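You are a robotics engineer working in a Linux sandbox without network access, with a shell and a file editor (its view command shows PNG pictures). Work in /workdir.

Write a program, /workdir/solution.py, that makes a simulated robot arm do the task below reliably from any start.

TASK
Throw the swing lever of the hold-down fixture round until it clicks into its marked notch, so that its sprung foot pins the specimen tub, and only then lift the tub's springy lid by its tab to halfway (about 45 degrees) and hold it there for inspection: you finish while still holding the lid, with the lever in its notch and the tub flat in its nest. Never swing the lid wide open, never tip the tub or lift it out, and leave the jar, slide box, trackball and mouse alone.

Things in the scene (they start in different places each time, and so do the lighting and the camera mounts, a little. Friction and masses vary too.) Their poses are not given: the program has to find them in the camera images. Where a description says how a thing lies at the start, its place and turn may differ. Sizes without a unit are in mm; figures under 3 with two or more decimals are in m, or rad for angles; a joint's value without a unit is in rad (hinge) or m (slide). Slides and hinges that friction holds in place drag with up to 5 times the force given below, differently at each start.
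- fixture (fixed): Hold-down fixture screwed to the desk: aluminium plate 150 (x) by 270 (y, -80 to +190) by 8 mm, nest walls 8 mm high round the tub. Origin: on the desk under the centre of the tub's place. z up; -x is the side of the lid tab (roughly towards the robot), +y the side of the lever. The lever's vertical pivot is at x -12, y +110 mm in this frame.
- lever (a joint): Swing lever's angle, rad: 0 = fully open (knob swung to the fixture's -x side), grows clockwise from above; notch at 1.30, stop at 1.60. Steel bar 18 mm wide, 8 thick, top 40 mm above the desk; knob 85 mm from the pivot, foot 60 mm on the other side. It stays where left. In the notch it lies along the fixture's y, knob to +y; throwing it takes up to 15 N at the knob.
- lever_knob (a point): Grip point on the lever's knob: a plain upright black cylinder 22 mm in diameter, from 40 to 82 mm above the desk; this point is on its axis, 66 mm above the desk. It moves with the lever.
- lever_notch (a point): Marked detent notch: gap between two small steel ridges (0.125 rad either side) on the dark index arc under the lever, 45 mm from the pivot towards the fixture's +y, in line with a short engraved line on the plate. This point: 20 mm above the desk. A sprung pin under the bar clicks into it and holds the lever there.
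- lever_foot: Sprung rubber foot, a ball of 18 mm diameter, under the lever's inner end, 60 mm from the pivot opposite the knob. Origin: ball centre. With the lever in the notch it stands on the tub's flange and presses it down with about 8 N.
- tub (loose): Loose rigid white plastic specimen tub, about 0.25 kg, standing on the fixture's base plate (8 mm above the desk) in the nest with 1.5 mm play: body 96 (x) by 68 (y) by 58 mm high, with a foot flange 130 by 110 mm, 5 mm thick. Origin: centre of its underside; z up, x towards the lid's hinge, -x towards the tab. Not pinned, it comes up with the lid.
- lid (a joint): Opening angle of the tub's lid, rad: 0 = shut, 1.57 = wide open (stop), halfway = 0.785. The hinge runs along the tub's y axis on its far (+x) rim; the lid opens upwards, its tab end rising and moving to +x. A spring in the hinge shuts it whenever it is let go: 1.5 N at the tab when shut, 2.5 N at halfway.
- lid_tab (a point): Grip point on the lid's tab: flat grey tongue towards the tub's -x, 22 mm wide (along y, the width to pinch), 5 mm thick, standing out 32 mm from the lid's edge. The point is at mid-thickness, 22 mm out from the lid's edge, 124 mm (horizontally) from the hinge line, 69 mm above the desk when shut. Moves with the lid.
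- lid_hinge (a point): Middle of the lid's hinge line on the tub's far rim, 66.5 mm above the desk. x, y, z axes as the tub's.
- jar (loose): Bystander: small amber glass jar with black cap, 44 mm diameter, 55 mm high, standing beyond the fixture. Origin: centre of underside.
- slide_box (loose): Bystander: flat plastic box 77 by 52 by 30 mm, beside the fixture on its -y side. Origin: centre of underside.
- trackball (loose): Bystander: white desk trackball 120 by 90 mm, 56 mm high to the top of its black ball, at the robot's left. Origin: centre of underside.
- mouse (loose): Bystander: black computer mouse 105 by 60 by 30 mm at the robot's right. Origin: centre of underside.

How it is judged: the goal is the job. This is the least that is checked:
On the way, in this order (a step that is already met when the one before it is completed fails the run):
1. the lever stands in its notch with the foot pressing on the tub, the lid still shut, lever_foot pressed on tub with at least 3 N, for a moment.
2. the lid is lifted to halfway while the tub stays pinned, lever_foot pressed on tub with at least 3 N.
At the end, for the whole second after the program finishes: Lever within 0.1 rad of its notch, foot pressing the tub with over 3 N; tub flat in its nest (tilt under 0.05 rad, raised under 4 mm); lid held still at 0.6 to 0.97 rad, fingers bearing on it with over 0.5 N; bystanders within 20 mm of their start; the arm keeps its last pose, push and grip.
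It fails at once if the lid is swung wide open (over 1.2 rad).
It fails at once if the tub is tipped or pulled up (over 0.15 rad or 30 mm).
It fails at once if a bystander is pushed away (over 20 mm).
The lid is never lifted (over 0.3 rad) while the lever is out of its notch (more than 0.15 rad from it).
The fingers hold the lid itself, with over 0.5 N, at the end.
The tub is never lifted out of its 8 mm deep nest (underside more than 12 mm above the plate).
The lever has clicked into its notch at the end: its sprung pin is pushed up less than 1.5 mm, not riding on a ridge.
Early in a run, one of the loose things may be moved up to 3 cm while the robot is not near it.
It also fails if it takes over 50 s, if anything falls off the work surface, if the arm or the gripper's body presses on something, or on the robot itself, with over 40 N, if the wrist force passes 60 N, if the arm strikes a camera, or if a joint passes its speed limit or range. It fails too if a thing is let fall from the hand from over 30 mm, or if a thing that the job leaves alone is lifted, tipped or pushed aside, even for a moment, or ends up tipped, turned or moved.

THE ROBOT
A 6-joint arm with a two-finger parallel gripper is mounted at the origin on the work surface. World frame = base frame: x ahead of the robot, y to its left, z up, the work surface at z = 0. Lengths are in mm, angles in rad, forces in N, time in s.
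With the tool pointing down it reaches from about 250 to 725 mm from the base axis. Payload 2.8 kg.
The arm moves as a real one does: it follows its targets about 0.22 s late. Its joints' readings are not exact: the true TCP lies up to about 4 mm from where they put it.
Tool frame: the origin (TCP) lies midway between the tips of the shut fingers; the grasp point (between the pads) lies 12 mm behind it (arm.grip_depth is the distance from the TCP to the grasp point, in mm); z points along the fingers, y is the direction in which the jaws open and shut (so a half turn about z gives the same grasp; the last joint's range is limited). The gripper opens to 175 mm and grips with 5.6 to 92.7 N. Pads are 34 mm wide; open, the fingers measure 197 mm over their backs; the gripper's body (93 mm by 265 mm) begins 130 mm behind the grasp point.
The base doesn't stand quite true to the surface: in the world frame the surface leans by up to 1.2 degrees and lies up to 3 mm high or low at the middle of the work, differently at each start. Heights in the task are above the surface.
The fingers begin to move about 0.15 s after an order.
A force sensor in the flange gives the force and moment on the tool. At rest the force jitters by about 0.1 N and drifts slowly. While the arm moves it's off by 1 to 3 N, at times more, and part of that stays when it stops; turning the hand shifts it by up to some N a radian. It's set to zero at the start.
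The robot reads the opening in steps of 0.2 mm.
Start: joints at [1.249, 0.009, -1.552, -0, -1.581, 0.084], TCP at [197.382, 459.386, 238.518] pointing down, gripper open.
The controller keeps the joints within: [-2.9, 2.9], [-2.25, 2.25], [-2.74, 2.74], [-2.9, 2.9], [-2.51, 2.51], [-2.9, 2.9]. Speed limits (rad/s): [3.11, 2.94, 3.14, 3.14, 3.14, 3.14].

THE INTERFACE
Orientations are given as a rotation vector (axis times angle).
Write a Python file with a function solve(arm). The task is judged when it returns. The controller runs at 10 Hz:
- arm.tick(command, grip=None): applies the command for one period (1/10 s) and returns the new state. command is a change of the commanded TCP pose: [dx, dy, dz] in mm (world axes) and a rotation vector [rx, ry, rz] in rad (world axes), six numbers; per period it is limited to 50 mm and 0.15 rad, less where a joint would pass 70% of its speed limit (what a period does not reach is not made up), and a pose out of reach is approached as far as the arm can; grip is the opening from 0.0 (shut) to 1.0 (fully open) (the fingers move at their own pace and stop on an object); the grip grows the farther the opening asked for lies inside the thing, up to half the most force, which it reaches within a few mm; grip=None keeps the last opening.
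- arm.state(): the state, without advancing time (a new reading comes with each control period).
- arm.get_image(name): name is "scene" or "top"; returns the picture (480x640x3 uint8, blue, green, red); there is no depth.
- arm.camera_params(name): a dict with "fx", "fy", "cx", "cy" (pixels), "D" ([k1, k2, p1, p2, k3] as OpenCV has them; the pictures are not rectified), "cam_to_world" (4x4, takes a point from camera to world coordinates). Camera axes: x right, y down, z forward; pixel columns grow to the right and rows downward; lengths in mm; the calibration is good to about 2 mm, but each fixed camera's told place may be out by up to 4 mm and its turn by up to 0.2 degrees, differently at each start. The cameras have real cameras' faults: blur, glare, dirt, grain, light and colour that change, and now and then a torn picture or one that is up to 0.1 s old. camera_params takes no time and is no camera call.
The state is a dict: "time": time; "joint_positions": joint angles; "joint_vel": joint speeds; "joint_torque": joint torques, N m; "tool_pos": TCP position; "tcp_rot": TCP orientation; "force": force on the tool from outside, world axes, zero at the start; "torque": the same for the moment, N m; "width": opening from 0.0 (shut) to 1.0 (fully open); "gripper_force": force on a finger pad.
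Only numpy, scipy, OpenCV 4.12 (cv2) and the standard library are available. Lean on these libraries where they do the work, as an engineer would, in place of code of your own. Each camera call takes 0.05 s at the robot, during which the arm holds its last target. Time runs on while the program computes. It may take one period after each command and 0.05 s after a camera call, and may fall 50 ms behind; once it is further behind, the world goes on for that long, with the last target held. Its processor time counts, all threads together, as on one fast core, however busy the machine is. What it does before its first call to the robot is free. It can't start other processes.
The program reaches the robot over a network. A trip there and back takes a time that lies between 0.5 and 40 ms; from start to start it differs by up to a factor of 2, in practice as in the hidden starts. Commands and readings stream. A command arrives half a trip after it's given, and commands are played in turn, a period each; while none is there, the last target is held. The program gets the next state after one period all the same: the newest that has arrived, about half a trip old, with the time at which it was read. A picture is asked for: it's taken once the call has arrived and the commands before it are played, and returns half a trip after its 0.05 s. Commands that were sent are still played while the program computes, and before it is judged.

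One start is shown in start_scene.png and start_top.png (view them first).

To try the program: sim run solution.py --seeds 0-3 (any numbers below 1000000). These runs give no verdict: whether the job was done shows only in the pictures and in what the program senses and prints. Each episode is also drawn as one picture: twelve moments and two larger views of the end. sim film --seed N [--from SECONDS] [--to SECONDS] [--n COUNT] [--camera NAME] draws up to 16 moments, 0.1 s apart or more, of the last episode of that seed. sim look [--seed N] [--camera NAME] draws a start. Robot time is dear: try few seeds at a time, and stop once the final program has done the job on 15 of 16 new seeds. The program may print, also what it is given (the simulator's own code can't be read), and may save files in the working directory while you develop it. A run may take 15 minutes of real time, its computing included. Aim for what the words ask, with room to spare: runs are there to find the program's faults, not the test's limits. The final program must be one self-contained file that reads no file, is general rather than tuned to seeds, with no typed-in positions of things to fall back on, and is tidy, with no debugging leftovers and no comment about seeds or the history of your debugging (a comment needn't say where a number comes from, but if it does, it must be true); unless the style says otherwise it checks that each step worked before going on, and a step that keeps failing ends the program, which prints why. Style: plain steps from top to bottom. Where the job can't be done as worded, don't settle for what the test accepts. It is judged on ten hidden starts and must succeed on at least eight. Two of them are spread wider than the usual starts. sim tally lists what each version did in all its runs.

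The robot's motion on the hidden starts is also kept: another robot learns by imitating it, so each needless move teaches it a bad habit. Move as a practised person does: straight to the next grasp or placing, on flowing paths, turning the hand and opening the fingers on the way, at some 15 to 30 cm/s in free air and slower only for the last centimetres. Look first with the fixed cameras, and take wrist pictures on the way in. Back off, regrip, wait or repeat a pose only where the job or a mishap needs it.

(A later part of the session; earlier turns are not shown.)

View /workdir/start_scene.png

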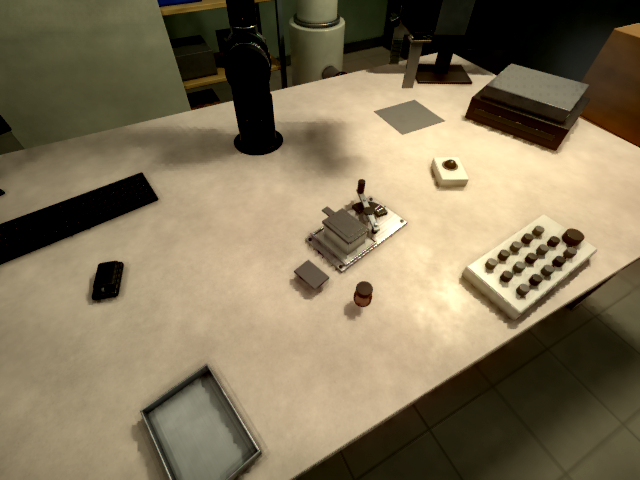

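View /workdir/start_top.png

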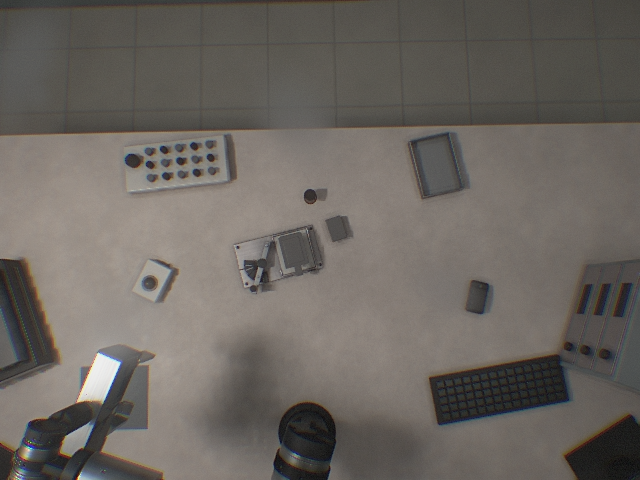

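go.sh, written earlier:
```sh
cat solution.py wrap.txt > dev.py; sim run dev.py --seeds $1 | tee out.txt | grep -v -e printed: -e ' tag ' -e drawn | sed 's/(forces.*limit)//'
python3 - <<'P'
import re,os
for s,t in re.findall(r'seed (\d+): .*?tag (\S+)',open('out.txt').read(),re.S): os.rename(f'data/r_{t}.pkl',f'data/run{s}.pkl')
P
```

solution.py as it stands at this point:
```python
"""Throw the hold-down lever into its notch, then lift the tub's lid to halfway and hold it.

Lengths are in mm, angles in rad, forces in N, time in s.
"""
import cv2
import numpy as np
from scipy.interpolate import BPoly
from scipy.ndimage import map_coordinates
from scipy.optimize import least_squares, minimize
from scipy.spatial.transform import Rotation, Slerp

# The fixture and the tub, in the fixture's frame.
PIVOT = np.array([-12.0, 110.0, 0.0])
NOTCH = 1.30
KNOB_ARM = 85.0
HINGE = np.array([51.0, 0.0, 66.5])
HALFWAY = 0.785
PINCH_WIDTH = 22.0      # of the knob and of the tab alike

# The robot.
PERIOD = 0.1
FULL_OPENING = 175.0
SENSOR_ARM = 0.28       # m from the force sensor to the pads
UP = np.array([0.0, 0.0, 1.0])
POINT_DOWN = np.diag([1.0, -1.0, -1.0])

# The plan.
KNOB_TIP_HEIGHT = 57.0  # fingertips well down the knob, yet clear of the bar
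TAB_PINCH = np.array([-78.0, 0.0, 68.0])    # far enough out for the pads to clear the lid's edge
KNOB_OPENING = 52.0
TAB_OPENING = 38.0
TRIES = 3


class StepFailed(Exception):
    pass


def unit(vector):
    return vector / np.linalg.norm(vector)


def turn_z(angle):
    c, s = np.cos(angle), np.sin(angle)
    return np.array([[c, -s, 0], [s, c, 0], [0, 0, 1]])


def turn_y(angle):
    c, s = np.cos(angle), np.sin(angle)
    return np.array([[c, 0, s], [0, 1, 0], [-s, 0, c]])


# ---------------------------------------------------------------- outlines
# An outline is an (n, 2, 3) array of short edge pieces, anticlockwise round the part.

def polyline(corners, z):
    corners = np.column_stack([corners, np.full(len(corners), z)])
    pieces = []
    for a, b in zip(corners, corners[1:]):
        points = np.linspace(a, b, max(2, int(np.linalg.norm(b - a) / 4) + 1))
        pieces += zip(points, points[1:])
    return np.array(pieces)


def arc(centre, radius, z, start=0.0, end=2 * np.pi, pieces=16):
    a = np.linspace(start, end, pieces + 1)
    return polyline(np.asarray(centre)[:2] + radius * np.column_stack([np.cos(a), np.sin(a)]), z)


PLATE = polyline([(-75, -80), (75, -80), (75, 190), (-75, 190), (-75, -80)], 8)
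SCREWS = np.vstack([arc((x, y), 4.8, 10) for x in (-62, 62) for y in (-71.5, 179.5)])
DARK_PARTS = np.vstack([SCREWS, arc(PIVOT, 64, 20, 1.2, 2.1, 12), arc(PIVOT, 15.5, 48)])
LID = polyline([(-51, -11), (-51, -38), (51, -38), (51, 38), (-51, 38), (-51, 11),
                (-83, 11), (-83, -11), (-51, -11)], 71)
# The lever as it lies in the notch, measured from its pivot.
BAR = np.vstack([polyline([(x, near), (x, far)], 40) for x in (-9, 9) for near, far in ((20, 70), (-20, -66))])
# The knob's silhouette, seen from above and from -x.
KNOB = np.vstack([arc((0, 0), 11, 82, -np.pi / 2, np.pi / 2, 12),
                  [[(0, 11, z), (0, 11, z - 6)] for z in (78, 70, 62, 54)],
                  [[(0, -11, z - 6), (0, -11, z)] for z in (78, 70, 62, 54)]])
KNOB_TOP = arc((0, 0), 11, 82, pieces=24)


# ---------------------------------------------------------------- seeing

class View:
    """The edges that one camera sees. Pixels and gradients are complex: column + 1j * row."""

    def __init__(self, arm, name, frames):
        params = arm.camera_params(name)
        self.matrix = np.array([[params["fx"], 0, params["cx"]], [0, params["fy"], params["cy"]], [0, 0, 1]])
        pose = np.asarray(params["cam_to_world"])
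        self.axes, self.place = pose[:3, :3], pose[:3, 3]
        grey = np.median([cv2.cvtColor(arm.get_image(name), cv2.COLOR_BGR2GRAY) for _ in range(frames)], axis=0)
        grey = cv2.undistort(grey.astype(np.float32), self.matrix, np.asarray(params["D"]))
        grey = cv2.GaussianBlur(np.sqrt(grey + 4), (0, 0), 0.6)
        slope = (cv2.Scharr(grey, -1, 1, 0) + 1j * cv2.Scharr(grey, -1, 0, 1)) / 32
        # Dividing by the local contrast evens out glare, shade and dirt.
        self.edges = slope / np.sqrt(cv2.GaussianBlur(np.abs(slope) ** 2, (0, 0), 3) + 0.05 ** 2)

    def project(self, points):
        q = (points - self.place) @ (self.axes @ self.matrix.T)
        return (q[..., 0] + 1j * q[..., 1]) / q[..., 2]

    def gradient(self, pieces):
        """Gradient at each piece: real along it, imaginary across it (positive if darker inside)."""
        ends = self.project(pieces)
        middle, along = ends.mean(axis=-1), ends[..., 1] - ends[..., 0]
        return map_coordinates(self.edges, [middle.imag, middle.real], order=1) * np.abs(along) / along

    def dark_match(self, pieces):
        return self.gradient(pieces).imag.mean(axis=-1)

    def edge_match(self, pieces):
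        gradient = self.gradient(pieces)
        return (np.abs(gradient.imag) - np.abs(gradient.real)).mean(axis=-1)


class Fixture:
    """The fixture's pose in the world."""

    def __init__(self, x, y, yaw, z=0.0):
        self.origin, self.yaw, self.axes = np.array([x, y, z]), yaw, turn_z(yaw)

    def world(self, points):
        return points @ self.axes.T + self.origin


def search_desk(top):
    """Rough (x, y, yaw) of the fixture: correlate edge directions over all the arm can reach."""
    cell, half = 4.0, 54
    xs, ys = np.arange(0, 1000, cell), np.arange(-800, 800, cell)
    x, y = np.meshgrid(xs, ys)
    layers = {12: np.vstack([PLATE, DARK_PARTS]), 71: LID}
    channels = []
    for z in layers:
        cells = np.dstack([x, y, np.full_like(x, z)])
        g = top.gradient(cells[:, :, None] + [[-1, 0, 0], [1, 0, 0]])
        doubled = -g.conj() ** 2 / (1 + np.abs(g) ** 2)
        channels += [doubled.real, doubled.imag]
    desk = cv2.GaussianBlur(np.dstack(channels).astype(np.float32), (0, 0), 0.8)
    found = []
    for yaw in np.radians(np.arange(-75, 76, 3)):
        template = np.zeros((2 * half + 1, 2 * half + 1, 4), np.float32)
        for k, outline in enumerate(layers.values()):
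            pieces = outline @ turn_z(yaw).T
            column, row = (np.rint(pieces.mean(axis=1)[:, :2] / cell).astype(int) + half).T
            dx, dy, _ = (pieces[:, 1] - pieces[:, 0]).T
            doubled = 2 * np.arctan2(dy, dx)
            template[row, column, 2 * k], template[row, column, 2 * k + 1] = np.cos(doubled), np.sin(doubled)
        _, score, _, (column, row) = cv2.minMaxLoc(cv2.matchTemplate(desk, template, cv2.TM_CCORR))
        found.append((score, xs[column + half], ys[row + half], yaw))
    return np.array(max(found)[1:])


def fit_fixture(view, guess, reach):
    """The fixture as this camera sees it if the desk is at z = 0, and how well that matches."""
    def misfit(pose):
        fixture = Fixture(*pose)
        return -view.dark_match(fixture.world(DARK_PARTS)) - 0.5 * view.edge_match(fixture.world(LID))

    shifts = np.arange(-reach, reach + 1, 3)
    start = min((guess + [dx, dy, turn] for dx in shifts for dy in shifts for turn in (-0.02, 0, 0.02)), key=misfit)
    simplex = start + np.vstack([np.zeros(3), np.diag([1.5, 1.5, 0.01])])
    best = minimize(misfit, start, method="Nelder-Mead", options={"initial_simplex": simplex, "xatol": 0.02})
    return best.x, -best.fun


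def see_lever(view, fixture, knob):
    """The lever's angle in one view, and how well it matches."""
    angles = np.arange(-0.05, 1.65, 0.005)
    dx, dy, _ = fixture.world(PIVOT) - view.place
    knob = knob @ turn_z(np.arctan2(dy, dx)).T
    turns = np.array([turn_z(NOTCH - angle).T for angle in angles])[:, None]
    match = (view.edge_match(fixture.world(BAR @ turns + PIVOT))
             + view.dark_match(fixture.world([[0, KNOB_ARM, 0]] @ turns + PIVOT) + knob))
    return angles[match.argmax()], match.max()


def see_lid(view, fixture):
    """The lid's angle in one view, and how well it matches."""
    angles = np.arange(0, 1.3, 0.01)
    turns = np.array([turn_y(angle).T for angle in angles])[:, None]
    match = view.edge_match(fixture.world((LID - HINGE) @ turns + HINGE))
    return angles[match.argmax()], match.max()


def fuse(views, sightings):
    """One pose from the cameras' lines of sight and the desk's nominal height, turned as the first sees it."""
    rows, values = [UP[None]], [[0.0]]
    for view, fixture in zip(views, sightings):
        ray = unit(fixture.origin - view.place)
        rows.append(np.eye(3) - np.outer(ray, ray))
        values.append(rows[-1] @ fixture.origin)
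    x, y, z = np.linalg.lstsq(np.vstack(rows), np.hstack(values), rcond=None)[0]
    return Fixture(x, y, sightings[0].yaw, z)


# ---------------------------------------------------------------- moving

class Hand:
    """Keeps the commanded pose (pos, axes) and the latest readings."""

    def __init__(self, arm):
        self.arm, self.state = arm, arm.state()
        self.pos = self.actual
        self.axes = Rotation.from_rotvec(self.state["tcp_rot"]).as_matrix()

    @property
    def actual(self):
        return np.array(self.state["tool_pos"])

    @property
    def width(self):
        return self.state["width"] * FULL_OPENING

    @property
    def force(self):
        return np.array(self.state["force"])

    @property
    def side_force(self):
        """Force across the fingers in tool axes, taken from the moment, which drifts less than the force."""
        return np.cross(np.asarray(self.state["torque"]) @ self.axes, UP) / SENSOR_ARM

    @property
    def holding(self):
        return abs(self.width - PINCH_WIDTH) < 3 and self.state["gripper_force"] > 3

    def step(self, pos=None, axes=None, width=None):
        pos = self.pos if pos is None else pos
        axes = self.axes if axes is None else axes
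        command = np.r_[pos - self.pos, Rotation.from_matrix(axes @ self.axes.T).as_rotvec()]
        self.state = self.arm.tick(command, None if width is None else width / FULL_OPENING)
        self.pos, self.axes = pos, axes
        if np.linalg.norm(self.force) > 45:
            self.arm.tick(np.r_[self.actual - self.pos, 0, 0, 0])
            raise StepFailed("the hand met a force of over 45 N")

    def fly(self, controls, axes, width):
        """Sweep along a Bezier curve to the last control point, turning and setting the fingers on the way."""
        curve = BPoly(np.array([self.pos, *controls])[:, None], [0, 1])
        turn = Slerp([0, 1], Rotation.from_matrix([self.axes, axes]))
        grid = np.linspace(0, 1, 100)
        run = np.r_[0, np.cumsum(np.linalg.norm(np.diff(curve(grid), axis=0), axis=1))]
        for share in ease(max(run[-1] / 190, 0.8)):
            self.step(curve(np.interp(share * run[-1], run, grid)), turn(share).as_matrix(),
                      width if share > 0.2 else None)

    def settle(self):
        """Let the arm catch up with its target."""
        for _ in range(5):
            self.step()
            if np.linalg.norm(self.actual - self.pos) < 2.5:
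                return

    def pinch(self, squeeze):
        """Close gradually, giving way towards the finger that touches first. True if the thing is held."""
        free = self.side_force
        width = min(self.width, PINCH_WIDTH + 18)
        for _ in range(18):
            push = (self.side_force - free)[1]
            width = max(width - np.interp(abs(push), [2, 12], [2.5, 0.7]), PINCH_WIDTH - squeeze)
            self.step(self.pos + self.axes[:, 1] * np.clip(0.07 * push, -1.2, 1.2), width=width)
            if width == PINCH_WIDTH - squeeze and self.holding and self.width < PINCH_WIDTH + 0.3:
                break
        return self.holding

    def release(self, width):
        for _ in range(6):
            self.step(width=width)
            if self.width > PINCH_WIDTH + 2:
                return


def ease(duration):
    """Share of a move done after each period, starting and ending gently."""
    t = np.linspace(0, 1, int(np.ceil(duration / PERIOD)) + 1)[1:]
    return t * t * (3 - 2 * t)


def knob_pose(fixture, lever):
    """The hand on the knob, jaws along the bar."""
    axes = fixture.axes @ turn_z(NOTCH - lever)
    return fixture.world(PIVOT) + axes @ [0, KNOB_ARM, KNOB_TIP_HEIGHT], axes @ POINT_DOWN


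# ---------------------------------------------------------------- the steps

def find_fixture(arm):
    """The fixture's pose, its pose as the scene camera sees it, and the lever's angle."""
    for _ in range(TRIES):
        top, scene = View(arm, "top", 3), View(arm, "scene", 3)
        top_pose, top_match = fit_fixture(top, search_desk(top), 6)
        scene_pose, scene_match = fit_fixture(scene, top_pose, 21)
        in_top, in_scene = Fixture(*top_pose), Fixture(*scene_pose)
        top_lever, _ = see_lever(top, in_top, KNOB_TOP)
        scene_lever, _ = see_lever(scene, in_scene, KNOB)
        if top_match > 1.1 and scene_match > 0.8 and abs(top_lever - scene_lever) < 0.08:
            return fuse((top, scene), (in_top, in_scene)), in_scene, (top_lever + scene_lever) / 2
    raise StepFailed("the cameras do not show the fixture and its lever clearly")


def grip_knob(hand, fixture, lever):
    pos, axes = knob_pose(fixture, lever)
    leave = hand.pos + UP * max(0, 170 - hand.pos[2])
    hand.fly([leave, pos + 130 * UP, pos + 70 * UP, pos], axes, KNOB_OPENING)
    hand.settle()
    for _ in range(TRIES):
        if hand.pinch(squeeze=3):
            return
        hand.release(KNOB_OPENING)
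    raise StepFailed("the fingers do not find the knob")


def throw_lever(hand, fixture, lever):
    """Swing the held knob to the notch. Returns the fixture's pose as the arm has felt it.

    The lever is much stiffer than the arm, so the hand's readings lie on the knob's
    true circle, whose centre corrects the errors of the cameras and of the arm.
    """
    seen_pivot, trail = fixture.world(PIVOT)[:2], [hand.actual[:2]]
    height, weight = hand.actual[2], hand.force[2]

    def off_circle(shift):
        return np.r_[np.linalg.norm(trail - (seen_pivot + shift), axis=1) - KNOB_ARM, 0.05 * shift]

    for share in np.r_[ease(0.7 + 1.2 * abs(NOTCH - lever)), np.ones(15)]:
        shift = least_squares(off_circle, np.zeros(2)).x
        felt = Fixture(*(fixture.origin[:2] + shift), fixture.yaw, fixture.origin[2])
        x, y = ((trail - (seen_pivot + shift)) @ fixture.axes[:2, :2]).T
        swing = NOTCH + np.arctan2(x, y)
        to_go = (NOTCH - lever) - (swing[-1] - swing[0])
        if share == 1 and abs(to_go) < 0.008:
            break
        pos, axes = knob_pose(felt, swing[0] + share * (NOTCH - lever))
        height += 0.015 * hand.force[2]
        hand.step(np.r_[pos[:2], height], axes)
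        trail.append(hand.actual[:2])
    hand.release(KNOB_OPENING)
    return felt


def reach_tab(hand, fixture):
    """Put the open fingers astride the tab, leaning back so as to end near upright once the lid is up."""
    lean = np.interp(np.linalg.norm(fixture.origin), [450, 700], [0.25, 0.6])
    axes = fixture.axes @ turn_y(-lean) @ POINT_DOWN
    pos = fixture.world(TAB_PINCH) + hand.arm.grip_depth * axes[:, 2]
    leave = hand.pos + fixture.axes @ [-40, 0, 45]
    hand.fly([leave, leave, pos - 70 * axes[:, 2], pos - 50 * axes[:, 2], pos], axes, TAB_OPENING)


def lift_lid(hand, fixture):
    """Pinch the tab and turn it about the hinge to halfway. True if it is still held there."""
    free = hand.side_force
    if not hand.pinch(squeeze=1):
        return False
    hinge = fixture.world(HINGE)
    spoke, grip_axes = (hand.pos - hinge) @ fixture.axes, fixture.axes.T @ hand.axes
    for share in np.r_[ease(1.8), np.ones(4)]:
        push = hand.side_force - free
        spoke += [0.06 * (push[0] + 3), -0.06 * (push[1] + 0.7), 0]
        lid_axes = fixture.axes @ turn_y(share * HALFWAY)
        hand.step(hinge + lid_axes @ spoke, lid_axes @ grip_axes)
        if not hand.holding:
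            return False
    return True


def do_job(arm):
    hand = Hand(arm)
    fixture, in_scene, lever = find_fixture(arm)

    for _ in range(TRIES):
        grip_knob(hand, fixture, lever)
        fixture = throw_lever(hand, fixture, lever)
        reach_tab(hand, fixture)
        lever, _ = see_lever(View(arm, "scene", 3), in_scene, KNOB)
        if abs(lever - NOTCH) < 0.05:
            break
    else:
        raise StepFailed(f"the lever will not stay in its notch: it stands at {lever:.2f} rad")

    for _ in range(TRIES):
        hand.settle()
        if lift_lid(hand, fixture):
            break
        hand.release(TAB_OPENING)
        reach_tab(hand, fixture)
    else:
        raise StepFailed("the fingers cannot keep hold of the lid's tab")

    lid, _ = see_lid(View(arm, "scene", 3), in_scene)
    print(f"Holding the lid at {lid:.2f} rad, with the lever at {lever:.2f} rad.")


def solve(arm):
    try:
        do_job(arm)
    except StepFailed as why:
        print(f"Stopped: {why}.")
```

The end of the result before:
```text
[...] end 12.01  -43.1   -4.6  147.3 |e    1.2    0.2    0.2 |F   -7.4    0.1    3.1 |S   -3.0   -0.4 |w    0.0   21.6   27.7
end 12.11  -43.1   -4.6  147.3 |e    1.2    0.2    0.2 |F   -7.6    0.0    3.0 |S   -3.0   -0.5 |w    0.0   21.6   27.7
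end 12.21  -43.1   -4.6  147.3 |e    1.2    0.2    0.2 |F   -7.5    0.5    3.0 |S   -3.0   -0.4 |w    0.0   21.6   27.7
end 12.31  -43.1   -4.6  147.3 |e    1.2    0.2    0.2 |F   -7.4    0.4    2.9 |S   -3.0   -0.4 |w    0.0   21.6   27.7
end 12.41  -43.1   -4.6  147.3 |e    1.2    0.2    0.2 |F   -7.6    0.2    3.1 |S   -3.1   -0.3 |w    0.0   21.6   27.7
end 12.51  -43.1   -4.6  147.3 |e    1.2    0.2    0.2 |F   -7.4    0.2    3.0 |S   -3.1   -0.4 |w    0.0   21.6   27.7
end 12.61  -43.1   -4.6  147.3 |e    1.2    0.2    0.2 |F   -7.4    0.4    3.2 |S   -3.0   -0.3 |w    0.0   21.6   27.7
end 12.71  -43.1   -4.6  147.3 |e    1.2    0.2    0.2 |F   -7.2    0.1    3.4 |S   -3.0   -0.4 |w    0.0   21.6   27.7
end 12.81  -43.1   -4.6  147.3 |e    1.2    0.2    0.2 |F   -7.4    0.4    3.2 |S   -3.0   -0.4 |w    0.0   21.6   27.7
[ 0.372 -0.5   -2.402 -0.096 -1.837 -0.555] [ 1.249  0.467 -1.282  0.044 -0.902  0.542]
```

```bash
cd /workdir; cat > ov.py <<'E'
import pickle,sys
from solution import *
class A:
    def __init__(s,D,ph):s.D=D;s.ph=ph;s.i=0
    def camera_params(s,n):return s.D[n+'_p']
    def get_image(s,n):
        l=[i for m,p,i in s.D['img'] if m==n and p==s.ph];s.i+=1;return l[s.i%len(l)]
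if __name__=='__main__':
  rows=[];Z=5 if len(sys.argv)<5 else 2.5
  for k in sys.argv[1:]:
    D=pickle.load(open(f'data/run{k}.pkl','rb'));f=Fixture(*D['calls'][1][1][:3]);r=[]
    for ph in('','reach_tab','end'):
        a=A(D,ph);v=View(a,'scene',3)
        im=cv2.undistort(np.mean([a.get_image('scene') for _ in range(3)],0).astype(np.float32),v.matrix,D['scene_p']['D'])
        c=v.project(f.world(np.array([0,50,70.])));u,w=int(c.real)-65,int(c.imag)-70
        x=im[w:w+130,u:u+130];x=cv2.resize((255*(x/x.max())**.7).astype(np.uint8),None,fx=Z,fy=Z,interpolation=cv2.INTER_CUBIC)
        P=np.vstack([((LID-HINGE)@turn_y(.785*(ph=='end')).T+HINGE)[::2,0],polyline([(-48,-34),(48,-34),(48,34)],13)[::2,0]])
        for q in v.project(f.world(P)):cv2.circle(x,(round((q.real-u+.5)*Z),round((q.imag-w+.5)*Z)),1 if Z>3 else 0,(0,0,255),-1)
        cv2.putText(x,k,(5,20),0,.6,(0,255,0),2);r.append(x)
    rows.append(np.hstack(r))
  if Z<3: rows=[np.hstack(rows[i:i+2]) for i in range(0,len(rows),2)]
  cv2.imwrite('z.png',np.vstack(rows))
E
python3 ov.py 1
```

View /workdir/z.png

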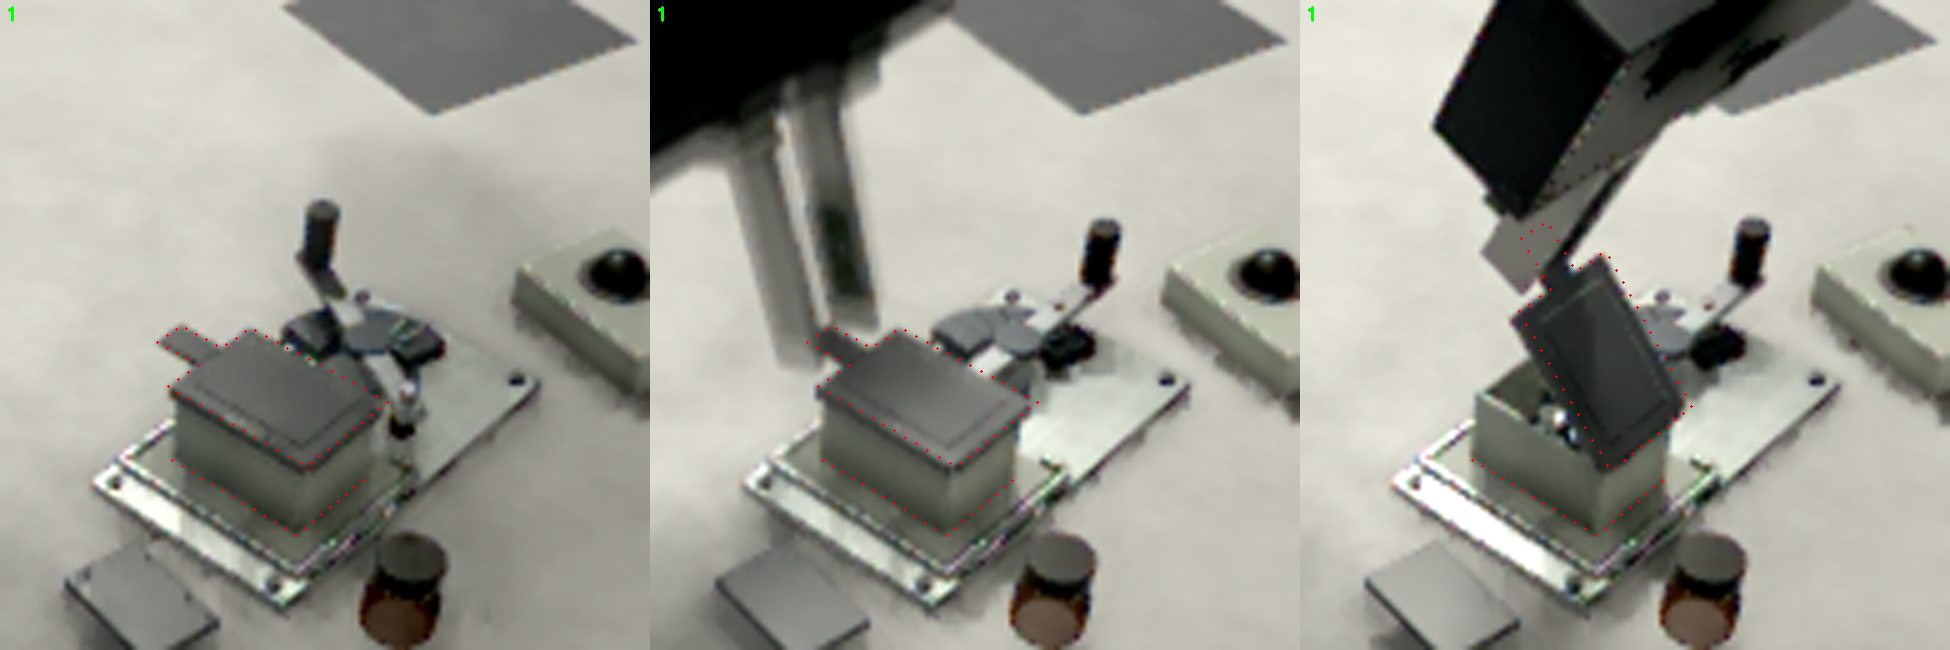

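```bash
cd /workdir; python3 - <<'E'
s=open('solution.py').read()
def rep(a,b):
    global s
    assert a in s,a
    s=s.replace(a,b)
def block(a,b,new):
    global s
    i=s.index(a);j=s.index(b,i);s=s[:i]+new+s[j:]
rep("import BPoly","import BSpline")
block("TAB_PINCH =","TRIES",'''TAB_PINCH = np.array([-77.0, 0.0, 67.5])    # far enough out for the pads to clear the lid's edge
FOOT_DRAG = np.array([-1.0, -1.5, 0.0])     # the foot takes up the tub's play as it rides on
OPENING = 50.0
''')
block("    def fly","    def settle",'''    def fly(self, controls, axes):
        """Sweep to the last control point with rounded corners, turning and setting the fingers on the way."""
        knots = np.r_[0, 0, np.linspace(0, 1, len(controls)), 1, 1]
        curve = BSpline(knots, np.array([self.pos, *controls]), 2)
        turn = Slerp([0, 1], Rotation.from_matrix([self.axes, axes]))
        grid = np.linspace(0, 1, 200)
        run = np.r_[0, np.cumsum(np.linalg.norm(np.diff(curve(grid), axis=0), axis=1))]
        for share in ease(0.4 + run[-1] / 210):
            self.step(curve(np.interp(share * run[-1], run, grid)), turn(share).as_matrix(), OPENING)

    def way_out(self):
        """Control points that draw the fingers straight back from whatever lies between them."""
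        return [self.pos - back * self.axes[:, 2] for back in (10, 55)]

''')
block("    def pinch","def ease",'''    def pinch(self, slack, squeeze):
        """Close the last `slack` mm gradually, giving way to the finger that touches first. True if it holds."""
        free = self.side_force
        width, shut = PINCH_WIDTH + slack, PINCH_WIDTH - squeeze
        for _ in range(25):
            push = (self.side_force - free)[1]
            width = max(width - np.interp(abs(push), [2, 12], [2.2, 0.7]), shut)
            self.step(self.pos + self.axes[:, 1] * np.clip(0.07 * push, -1.2, 1.2), width=width)
            if width == shut and self.holding:
                return True
        return False

    def release(self):
        for _ in range(8):
            self.step(width=OPENING)
            if self.width > PINCH_WIDTH + 8:
                return
        raise StepFailed("the fingers do not open")


''')
rep('abs(self.width - PINCH_WIDTH) < 3 and self.state["gripper_force"] > 3','abs(self.width - PINCH_WIDTH) < 1.5 and self.state["gripper_force"] > 10')
block("def see_lid","def fuse",'''def see_lid(view, fixture):
    """The lid's angle in one view, allowing for the tub's play in its nest."""
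    angles = np.arange(0, 1.3, 0.01)
    lids = (LID - HINGE) @ np.array([turn_y(angle).T for angle in angles])[:, None] + HINGE
    play = np.arange(-3, 4)
    match = np.max([view.edge_match(fixture.world(lids + [dx, dy, 0])) for dx in play for dy in play], axis=0)
    return angles[match.argmax()]


''')
block("def grip_knob","def solve",'''def grip_knob(hand, fixture, lever, way_out):
    pos, axes = knob_pose(fixture, lever)
    hand.fly([*way_out, pos + 85 * UP, pos + 10 * UP, pos], axes)
    hand.settle()
    for _ in range(TRIES):
        if hand.pinch(slack=16, squeeze=3):
            return
        hand.release()
    raise StepFailed("the fingers do not find the knob")


def throw_lever(hand, fixture, lever):
    """Swing the held knob to the notch. Returns the fixture's pose as the arm has felt it.

    The lever is much stiffer than the arm, so the hand's readings lie on the knob's
    true circle, whose centre corrects the errors of the cameras and of the arm.
    """
    seen_pivot, trail, height = fixture.world(PIVOT)[:2], [hand.actual[:2]], hand.actual[2]

    def off_circle(shift):
        return np.r_[np.linalg.norm(trail - (seen_pivot + shift), axis=1) - KNOB_ARM, 0.05 * shift]

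    for share in np.r_[ease(0.7 + 1.1 * abs(NOTCH - lever)), np.ones(15)]:
        shift = least_squares(off_circle, np.zeros(2)).x
        felt = Fixture(*(fixture.origin[:2] + shift), fixture.yaw, fixture.origin[2])
        x, y = ((trail - (seen_pivot + shift)) @ fixture.axes[:2, :2]).T
        swing = NOTCH + np.arctan2(x, y)
        if share == 1 and abs(lever + swing[-1] - swing[0] - NOTCH) < 0.012:
            break
        pos, axes = knob_pose(felt, swing[0] + share * (NOTCH - lever))
        height += 0.015 * hand.force[2]     # follow the desk's slope
        hand.step(np.r_[pos[:2], height], axes)
        trail.append(hand.actual[:2])
    return felt


def reach_tab(hand, fixture, way_out):
    """Put the open fingers astride the tab, leaning back to leave room for the lid's turn."""
    lean = np.interp(np.linalg.norm(fixture.origin), [450, 700], [0.3, 0.6])
    axes = fixture.axes @ turn_y(-lean) @ POINT_DOWN
    pos = fixture.world(TAB_PINCH + FOOT_DRAG) + hand.arm.grip_depth * axes[:, 2]
    hand.fly([*way_out, pos - 65 * axes[:, 2], pos - 15 * axes[:, 2], pos], axes)


def lift_lid(hand, fixture, upright_reading):
    """Pinch the tab and turn it about the hinge to halfway. True if it is still held there."""
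    # The sensor's zero shifts with the hand's tilt: scale the shift seen between upright and here.
    drift = (hand.side_force - upright_reading) / hand.tilt
    if not hand.pinch(slack=9, squeeze=1):
        return False
    hinge = fixture.world(HINGE + FOOT_DRAG)
    spoke, grip_axes = (hand.pos - hinge) @ fixture.axes, fixture.axes.T @ hand.axes
    for share in np.r_[ease(1.8), np.ones(3)]:
        # Bear lightly towards the hinge and away from the foot, which keeps the tub seated.
        along, across = hand.side_force - upright_reading - drift * hand.tilt
        spoke += np.clip([0.06 * (along + 3), -0.06 * (across + 0.7), 0], -0.6, 0.6)
        lid_axes = fixture.axes @ turn_y(share * HALFWAY)
        hand.step(hinge + lid_axes @ spoke, lid_axes @ grip_axes)
        if not hand.holding:
            return False
    return True


def do_job(arm):
    # 1. Look with the fixed cameras.
    hand = Hand(arm)
    fixture, in_scene, lever = find_fixture(arm)

    # 2. Throw the lever, go on to the tab, and check the lever from there, where the hand does not hide it.
    way_out = []
    for _ in range(TRIES):
        grip_knob(hand, fixture, lever, way_out)
        fixture = throw_lever(hand, fixture, lever)
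        hand.release()
        upright_reading = hand.side_force
        reach_tab(hand, fixture, [hand.pos + fixture.axes @ [-0.7 * rise, 0, rise] for rise in (5, 50)])
        lever, _ = see_lever(View(arm, "scene", 3), in_scene, KNOB)
        if abs(lever - NOTCH) < 0.05:
            break
        way_out = hand.way_out()
    else:
        raise StepFailed(f"the lever will not stay in its notch: it stands at {lever:.2f} rad")

    # 3. Lift the lid.
    for _ in range(TRIES):
        hand.settle()
        if lift_lid(hand, fixture, upright_reading):
            break
        hand.release()
        reach_tab(hand, fixture, [])
    else:
        raise StepFailed("the fingers cannot keep hold of the lid's tab")

    # 4. Check the lid, and keep holding it.
    lid = see_lid(View(arm, "scene", 3), in_scene)
    if abs(lid - HALFWAY) > 0.15:
        raise StepFailed(f"the lid is held, but is seen at {lid:.2f} rad instead of halfway")
    print(f"Holding the lid at {lid:.2f} rad, with the lever at {lever:.2f} rad.")


''')
rep('''    @property
    def width''','''    @property
    def tilt(self):
        """Sine of the hand's lean about its jaw axis."""
        return Rotation.from_rotvec(self.state["tcp_rot"]).as_matrix()[2, 0]

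    @property
    def width''')
open('solution.py','w').write(s)
E
cat > sm.py <<'E'
import pickle,sys,numpy as np
from scipy.spatial.transform import Rotation as R
from solution import turn_z
np.set_printoptions(precision=2,suppress=True,linewidth=250)
for k in sys.argv[1:]:
    D=pickle.load(open(f'data/run{k}.pkl','rb'));c=D['calls'];d=dict(c)
    if 'throw_lever' not in d: print(k,c);continue
    A=turn_z(d['fuse'][3]);L=lambda p:[l[3] for l in D['log'] if l[0]==p]
    pk=[np.linalg.norm(np.array([s['force'] for s in L(p)])-(L(p)[0]['force'] if p[0] in'lr' else 0),axis=1).max() for p in('grip_knob','throw_lever','reach_tab','lift_lid')]
    print(k,len(c),'m',np.array([c[0][1][3],c[1][1][3]]),'lev',*[x[1] for x in c if x[0]=='see_lever'],'shift',((d['throw_lever']-d['fuse'])[:3]@A)[:2],'z %.1f'%d['fuse'][2],'pk',np.round(pk),'dy %.1f'%((L('end')[-1]['tool_pos']-L('lift_lid')[2]['tool_pos'])@A)[1],'Fend',(L('end')[-1]['force']-L('lift_lid')[0]['force'])@A,'g %.0f'%L('end')[-1]['gripper_force'])
E
bash go.sh 2-7; python3 sm.py 2 3 4 5 6 7; python3 ov.py 2 3 4 5 6 7
```

View /workdir/z.png

```text
seed 2: stopped at 12.70 s: the program stopped with an error, or used up its computing time (12.7 s, 0.63 s of it while the program computed)
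  peaks : {'wrist_N': 23.91, 'joint_speed': 0.31}
    Traceback (most recent call last):
      File "/workdir/dev.py", line 441, in solve
        a=_A(arm);_solve(a);_ph[0]='end'
                  ~~~~~~^^^
      File "/workdir/dev.py", line 417, in solve
        do_job(arm)
        ~~~~~~^^^^^
      File "/workdir/dev.py", line 401, in do_job
        if lift_lid(hand, fixture, upright_reading):
           ~~~~~~~~^^^^^^^^^^^^^^^^^^^^^^^^^^^^^^^^
      File "/workdir/dev.py", line 428, in g
        r=f(*a,**k)
      File "/workdir/dev.py", line 369, in lift_lid
        along, across = hand.side_force - upright_reading - drift * hand.tilt
        ^^^^^^^^^^^^^
    ValueError: too many values to unpack (expected 2)
seed 3: stopped at 12.35 s: the program stopped with an error, or used up its computing time (12.35 s, 0.62 s of it while the program computed)
  peaks : {'wrist_N': 22.12, 'joint_speed': 0.27}
    Traceback (most recent call last):
      File "/workdir/dev.py", line 441, in solve
        a=_A(arm);_solve(a);_ph[0]='end'
                  ~~~~~~^^^
      File "/workdir/dev.py", line 417, in solve
        do_job(arm)
        ~~~~~~^^^^^
      File "/workdir/dev.py", line 401, in do_job
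        if lift_lid(hand, fixture, upright_reading):
           ~~~~~~~~^^^^^^^^^^^^^^^^^^^^^^^^^^^^^^^^
      File "/workdir/dev.py", line 428, in g
        r=f(*a,**k)
      File "/workdir/dev.py", line 369, in lift_lid
        along, across = hand.side_force - upright_reading - drift * hand.tilt
        ^^^^^^^^^^^^^
    ValueError: too many values to unpack (expected 2)
seed 4: stopped at 11.82 s: the program stopped with an error, or used up its computing time (11.82 s, 0.62 s of it while the program computed)
  peaks : {'wrist_N': 20.74, 'joint_speed': 0.25}
    Traceback (most recent call last):
      File "/workdir/dev.py", line 441, in solve
        a=_A(arm);_solve(a);_ph[0]='end'
                  ~~~~~~^^^
      File "/workdir/dev.py", line 417, in solve
        do_job(arm)
        ~~~~~~^^^^^
      File "/workdir/dev.py", line 401, in do_job
        if lift_lid(hand, fixture, upright_reading):
           ~~~~~~~~^^^^^^^^^^^^^^^^^^^^^^^^^^^^^^^^
      File "/workdir/dev.py", line 428, in g
        r=f(*a,**k)
      File "/workdir/dev.py", line 369, in lift_lid
        along, across = hand.side_force - upright_reading - drift * hand.tilt
        ^^^^^^^^^^^^^
    ValueError: too many values to unpack (expected 2)
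seed 5: stopped at 11.78 s: the program stopped with an error, or used up its computing time (11.78 s, 0.63 s of it while the program computed)
  peaks : {'wrist_N': 13.44, 'joint_speed': 0.28}
    Traceback (most recent call last):
      File "/workdir/dev.py", line 441, in solve
        a=_A(arm);_solve(a);_ph[0]='end'
                  ~~~~~~^^^
      File "/workdir/dev.py", line 417, in solve
        do_job(arm)
        ~~~~~~^^^^^
      File "/workdir/dev.py", line 401, in do_job
        if lift_lid(hand, fixture, upright_reading):
           ~~~~~~~~^^^^^^^^^^^^^^^^^^^^^^^^^^^^^^^^
      File "/workdir/dev.py", line 428, in g
        r=f(*a,**k)
      File "/workdir/dev.py", line 369, in lift_lid
        along, across = hand.side_force - upright_reading - drift * hand.tilt
        ^^^^^^^^^^^^^
    ValueError: too many values to unpack (expected 2)
seed 6: stopped at 11.89 s: the program stopped with an error, or used up its computing time (11.89 s, 0.58 s of it while the program computed)
  peaks : {'wrist_N': 12.76, 'joint_speed': 0.26}
    Traceback (most recent call last):
      File "/workdir/dev.py", line 441, in solve
        a=_A(arm);_solve(a);_ph[0]='end'
                  ~~~~~~^^^
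      File "/workdir/dev.py", line 417, in solve
        do_job(arm)
        ~~~~~~^^^^^
      File "/workdir/dev.py", line 401, in do_job
        if lift_lid(hand, fixture, upright_reading):
           ~~~~~~~~^^^^^^^^^^^^^^^^^^^^^^^^^^^^^^^^
      File "/workdir/dev.py", line 428, in g
        r=f(*a,**k)
      File "/workdir/dev.py", line 369, in lift_lid
        along, across = hand.side_force - upright_reading - drift * hand.tilt
        ^^^^^^^^^^^^^
    ValueError: too many values to unpack (expected 2)
seed 7: stopped at 11.64 s: the program stopped with an error, or used up its computing time (11.64 s, 0.55 s of it while the program computed)
  peaks : {'wrist_N': 15.81, 'joint_speed': 0.3}
    Traceback (most recent call last):
      File "/workdir/dev.py", line 441, in solve
        a=_A(arm);_solve(a);_ph[0]='end'
                  ~~~~~~^^^
      File "/workdir/dev.py", line 417, in solve
        do_job(arm)
        ~~~~~~^^^^^
      File "/workdir/dev.py", line 401, in do_job
        if lift_lid(hand, fixture, upright_reading):
           ~~~~~~~~^^^^^^^^^^^^^^^^^^^^^^^^^^^^^^^^
      File "/workdir/dev.py", line 428, in g
        r=f(*a,**k)
      File "/workdir/dev.py", line 369, in lift_lid
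        along, across = hand.side_force - upright_reading - drift * hand.tilt
        ^^^^^^^^^^^^^
    ValueError: too many values to unpack (expected 2)
6 run
Traceback (most recent call last):
  File "/workdir/sm.py", line 6, in <module>
    D=pickle.load(open(f'data/run{k}.pkl','rb'));c=D['calls'];d=dict(c)
                  ~~~~^^^^^^^^^^^^^^^^^^^^^^^^^
FileNotFoundError: [Errno 2] No such file or directory: 'data/run2.pkl'
Traceback (most recent call last):
  File "/workdir/ov.py", line 11, in <module>
    D=pickle.load(open(f'data/run{k}.pkl','rb'));f=Fixture(*D['calls'][1][1][:3]);r=[]
                  ~~~~^^^^^^^^^^^^^^^^^^^^^^^^^
FileNotFoundError: [Errno 2] No such file or directory: 'data/run2.pkl'
```

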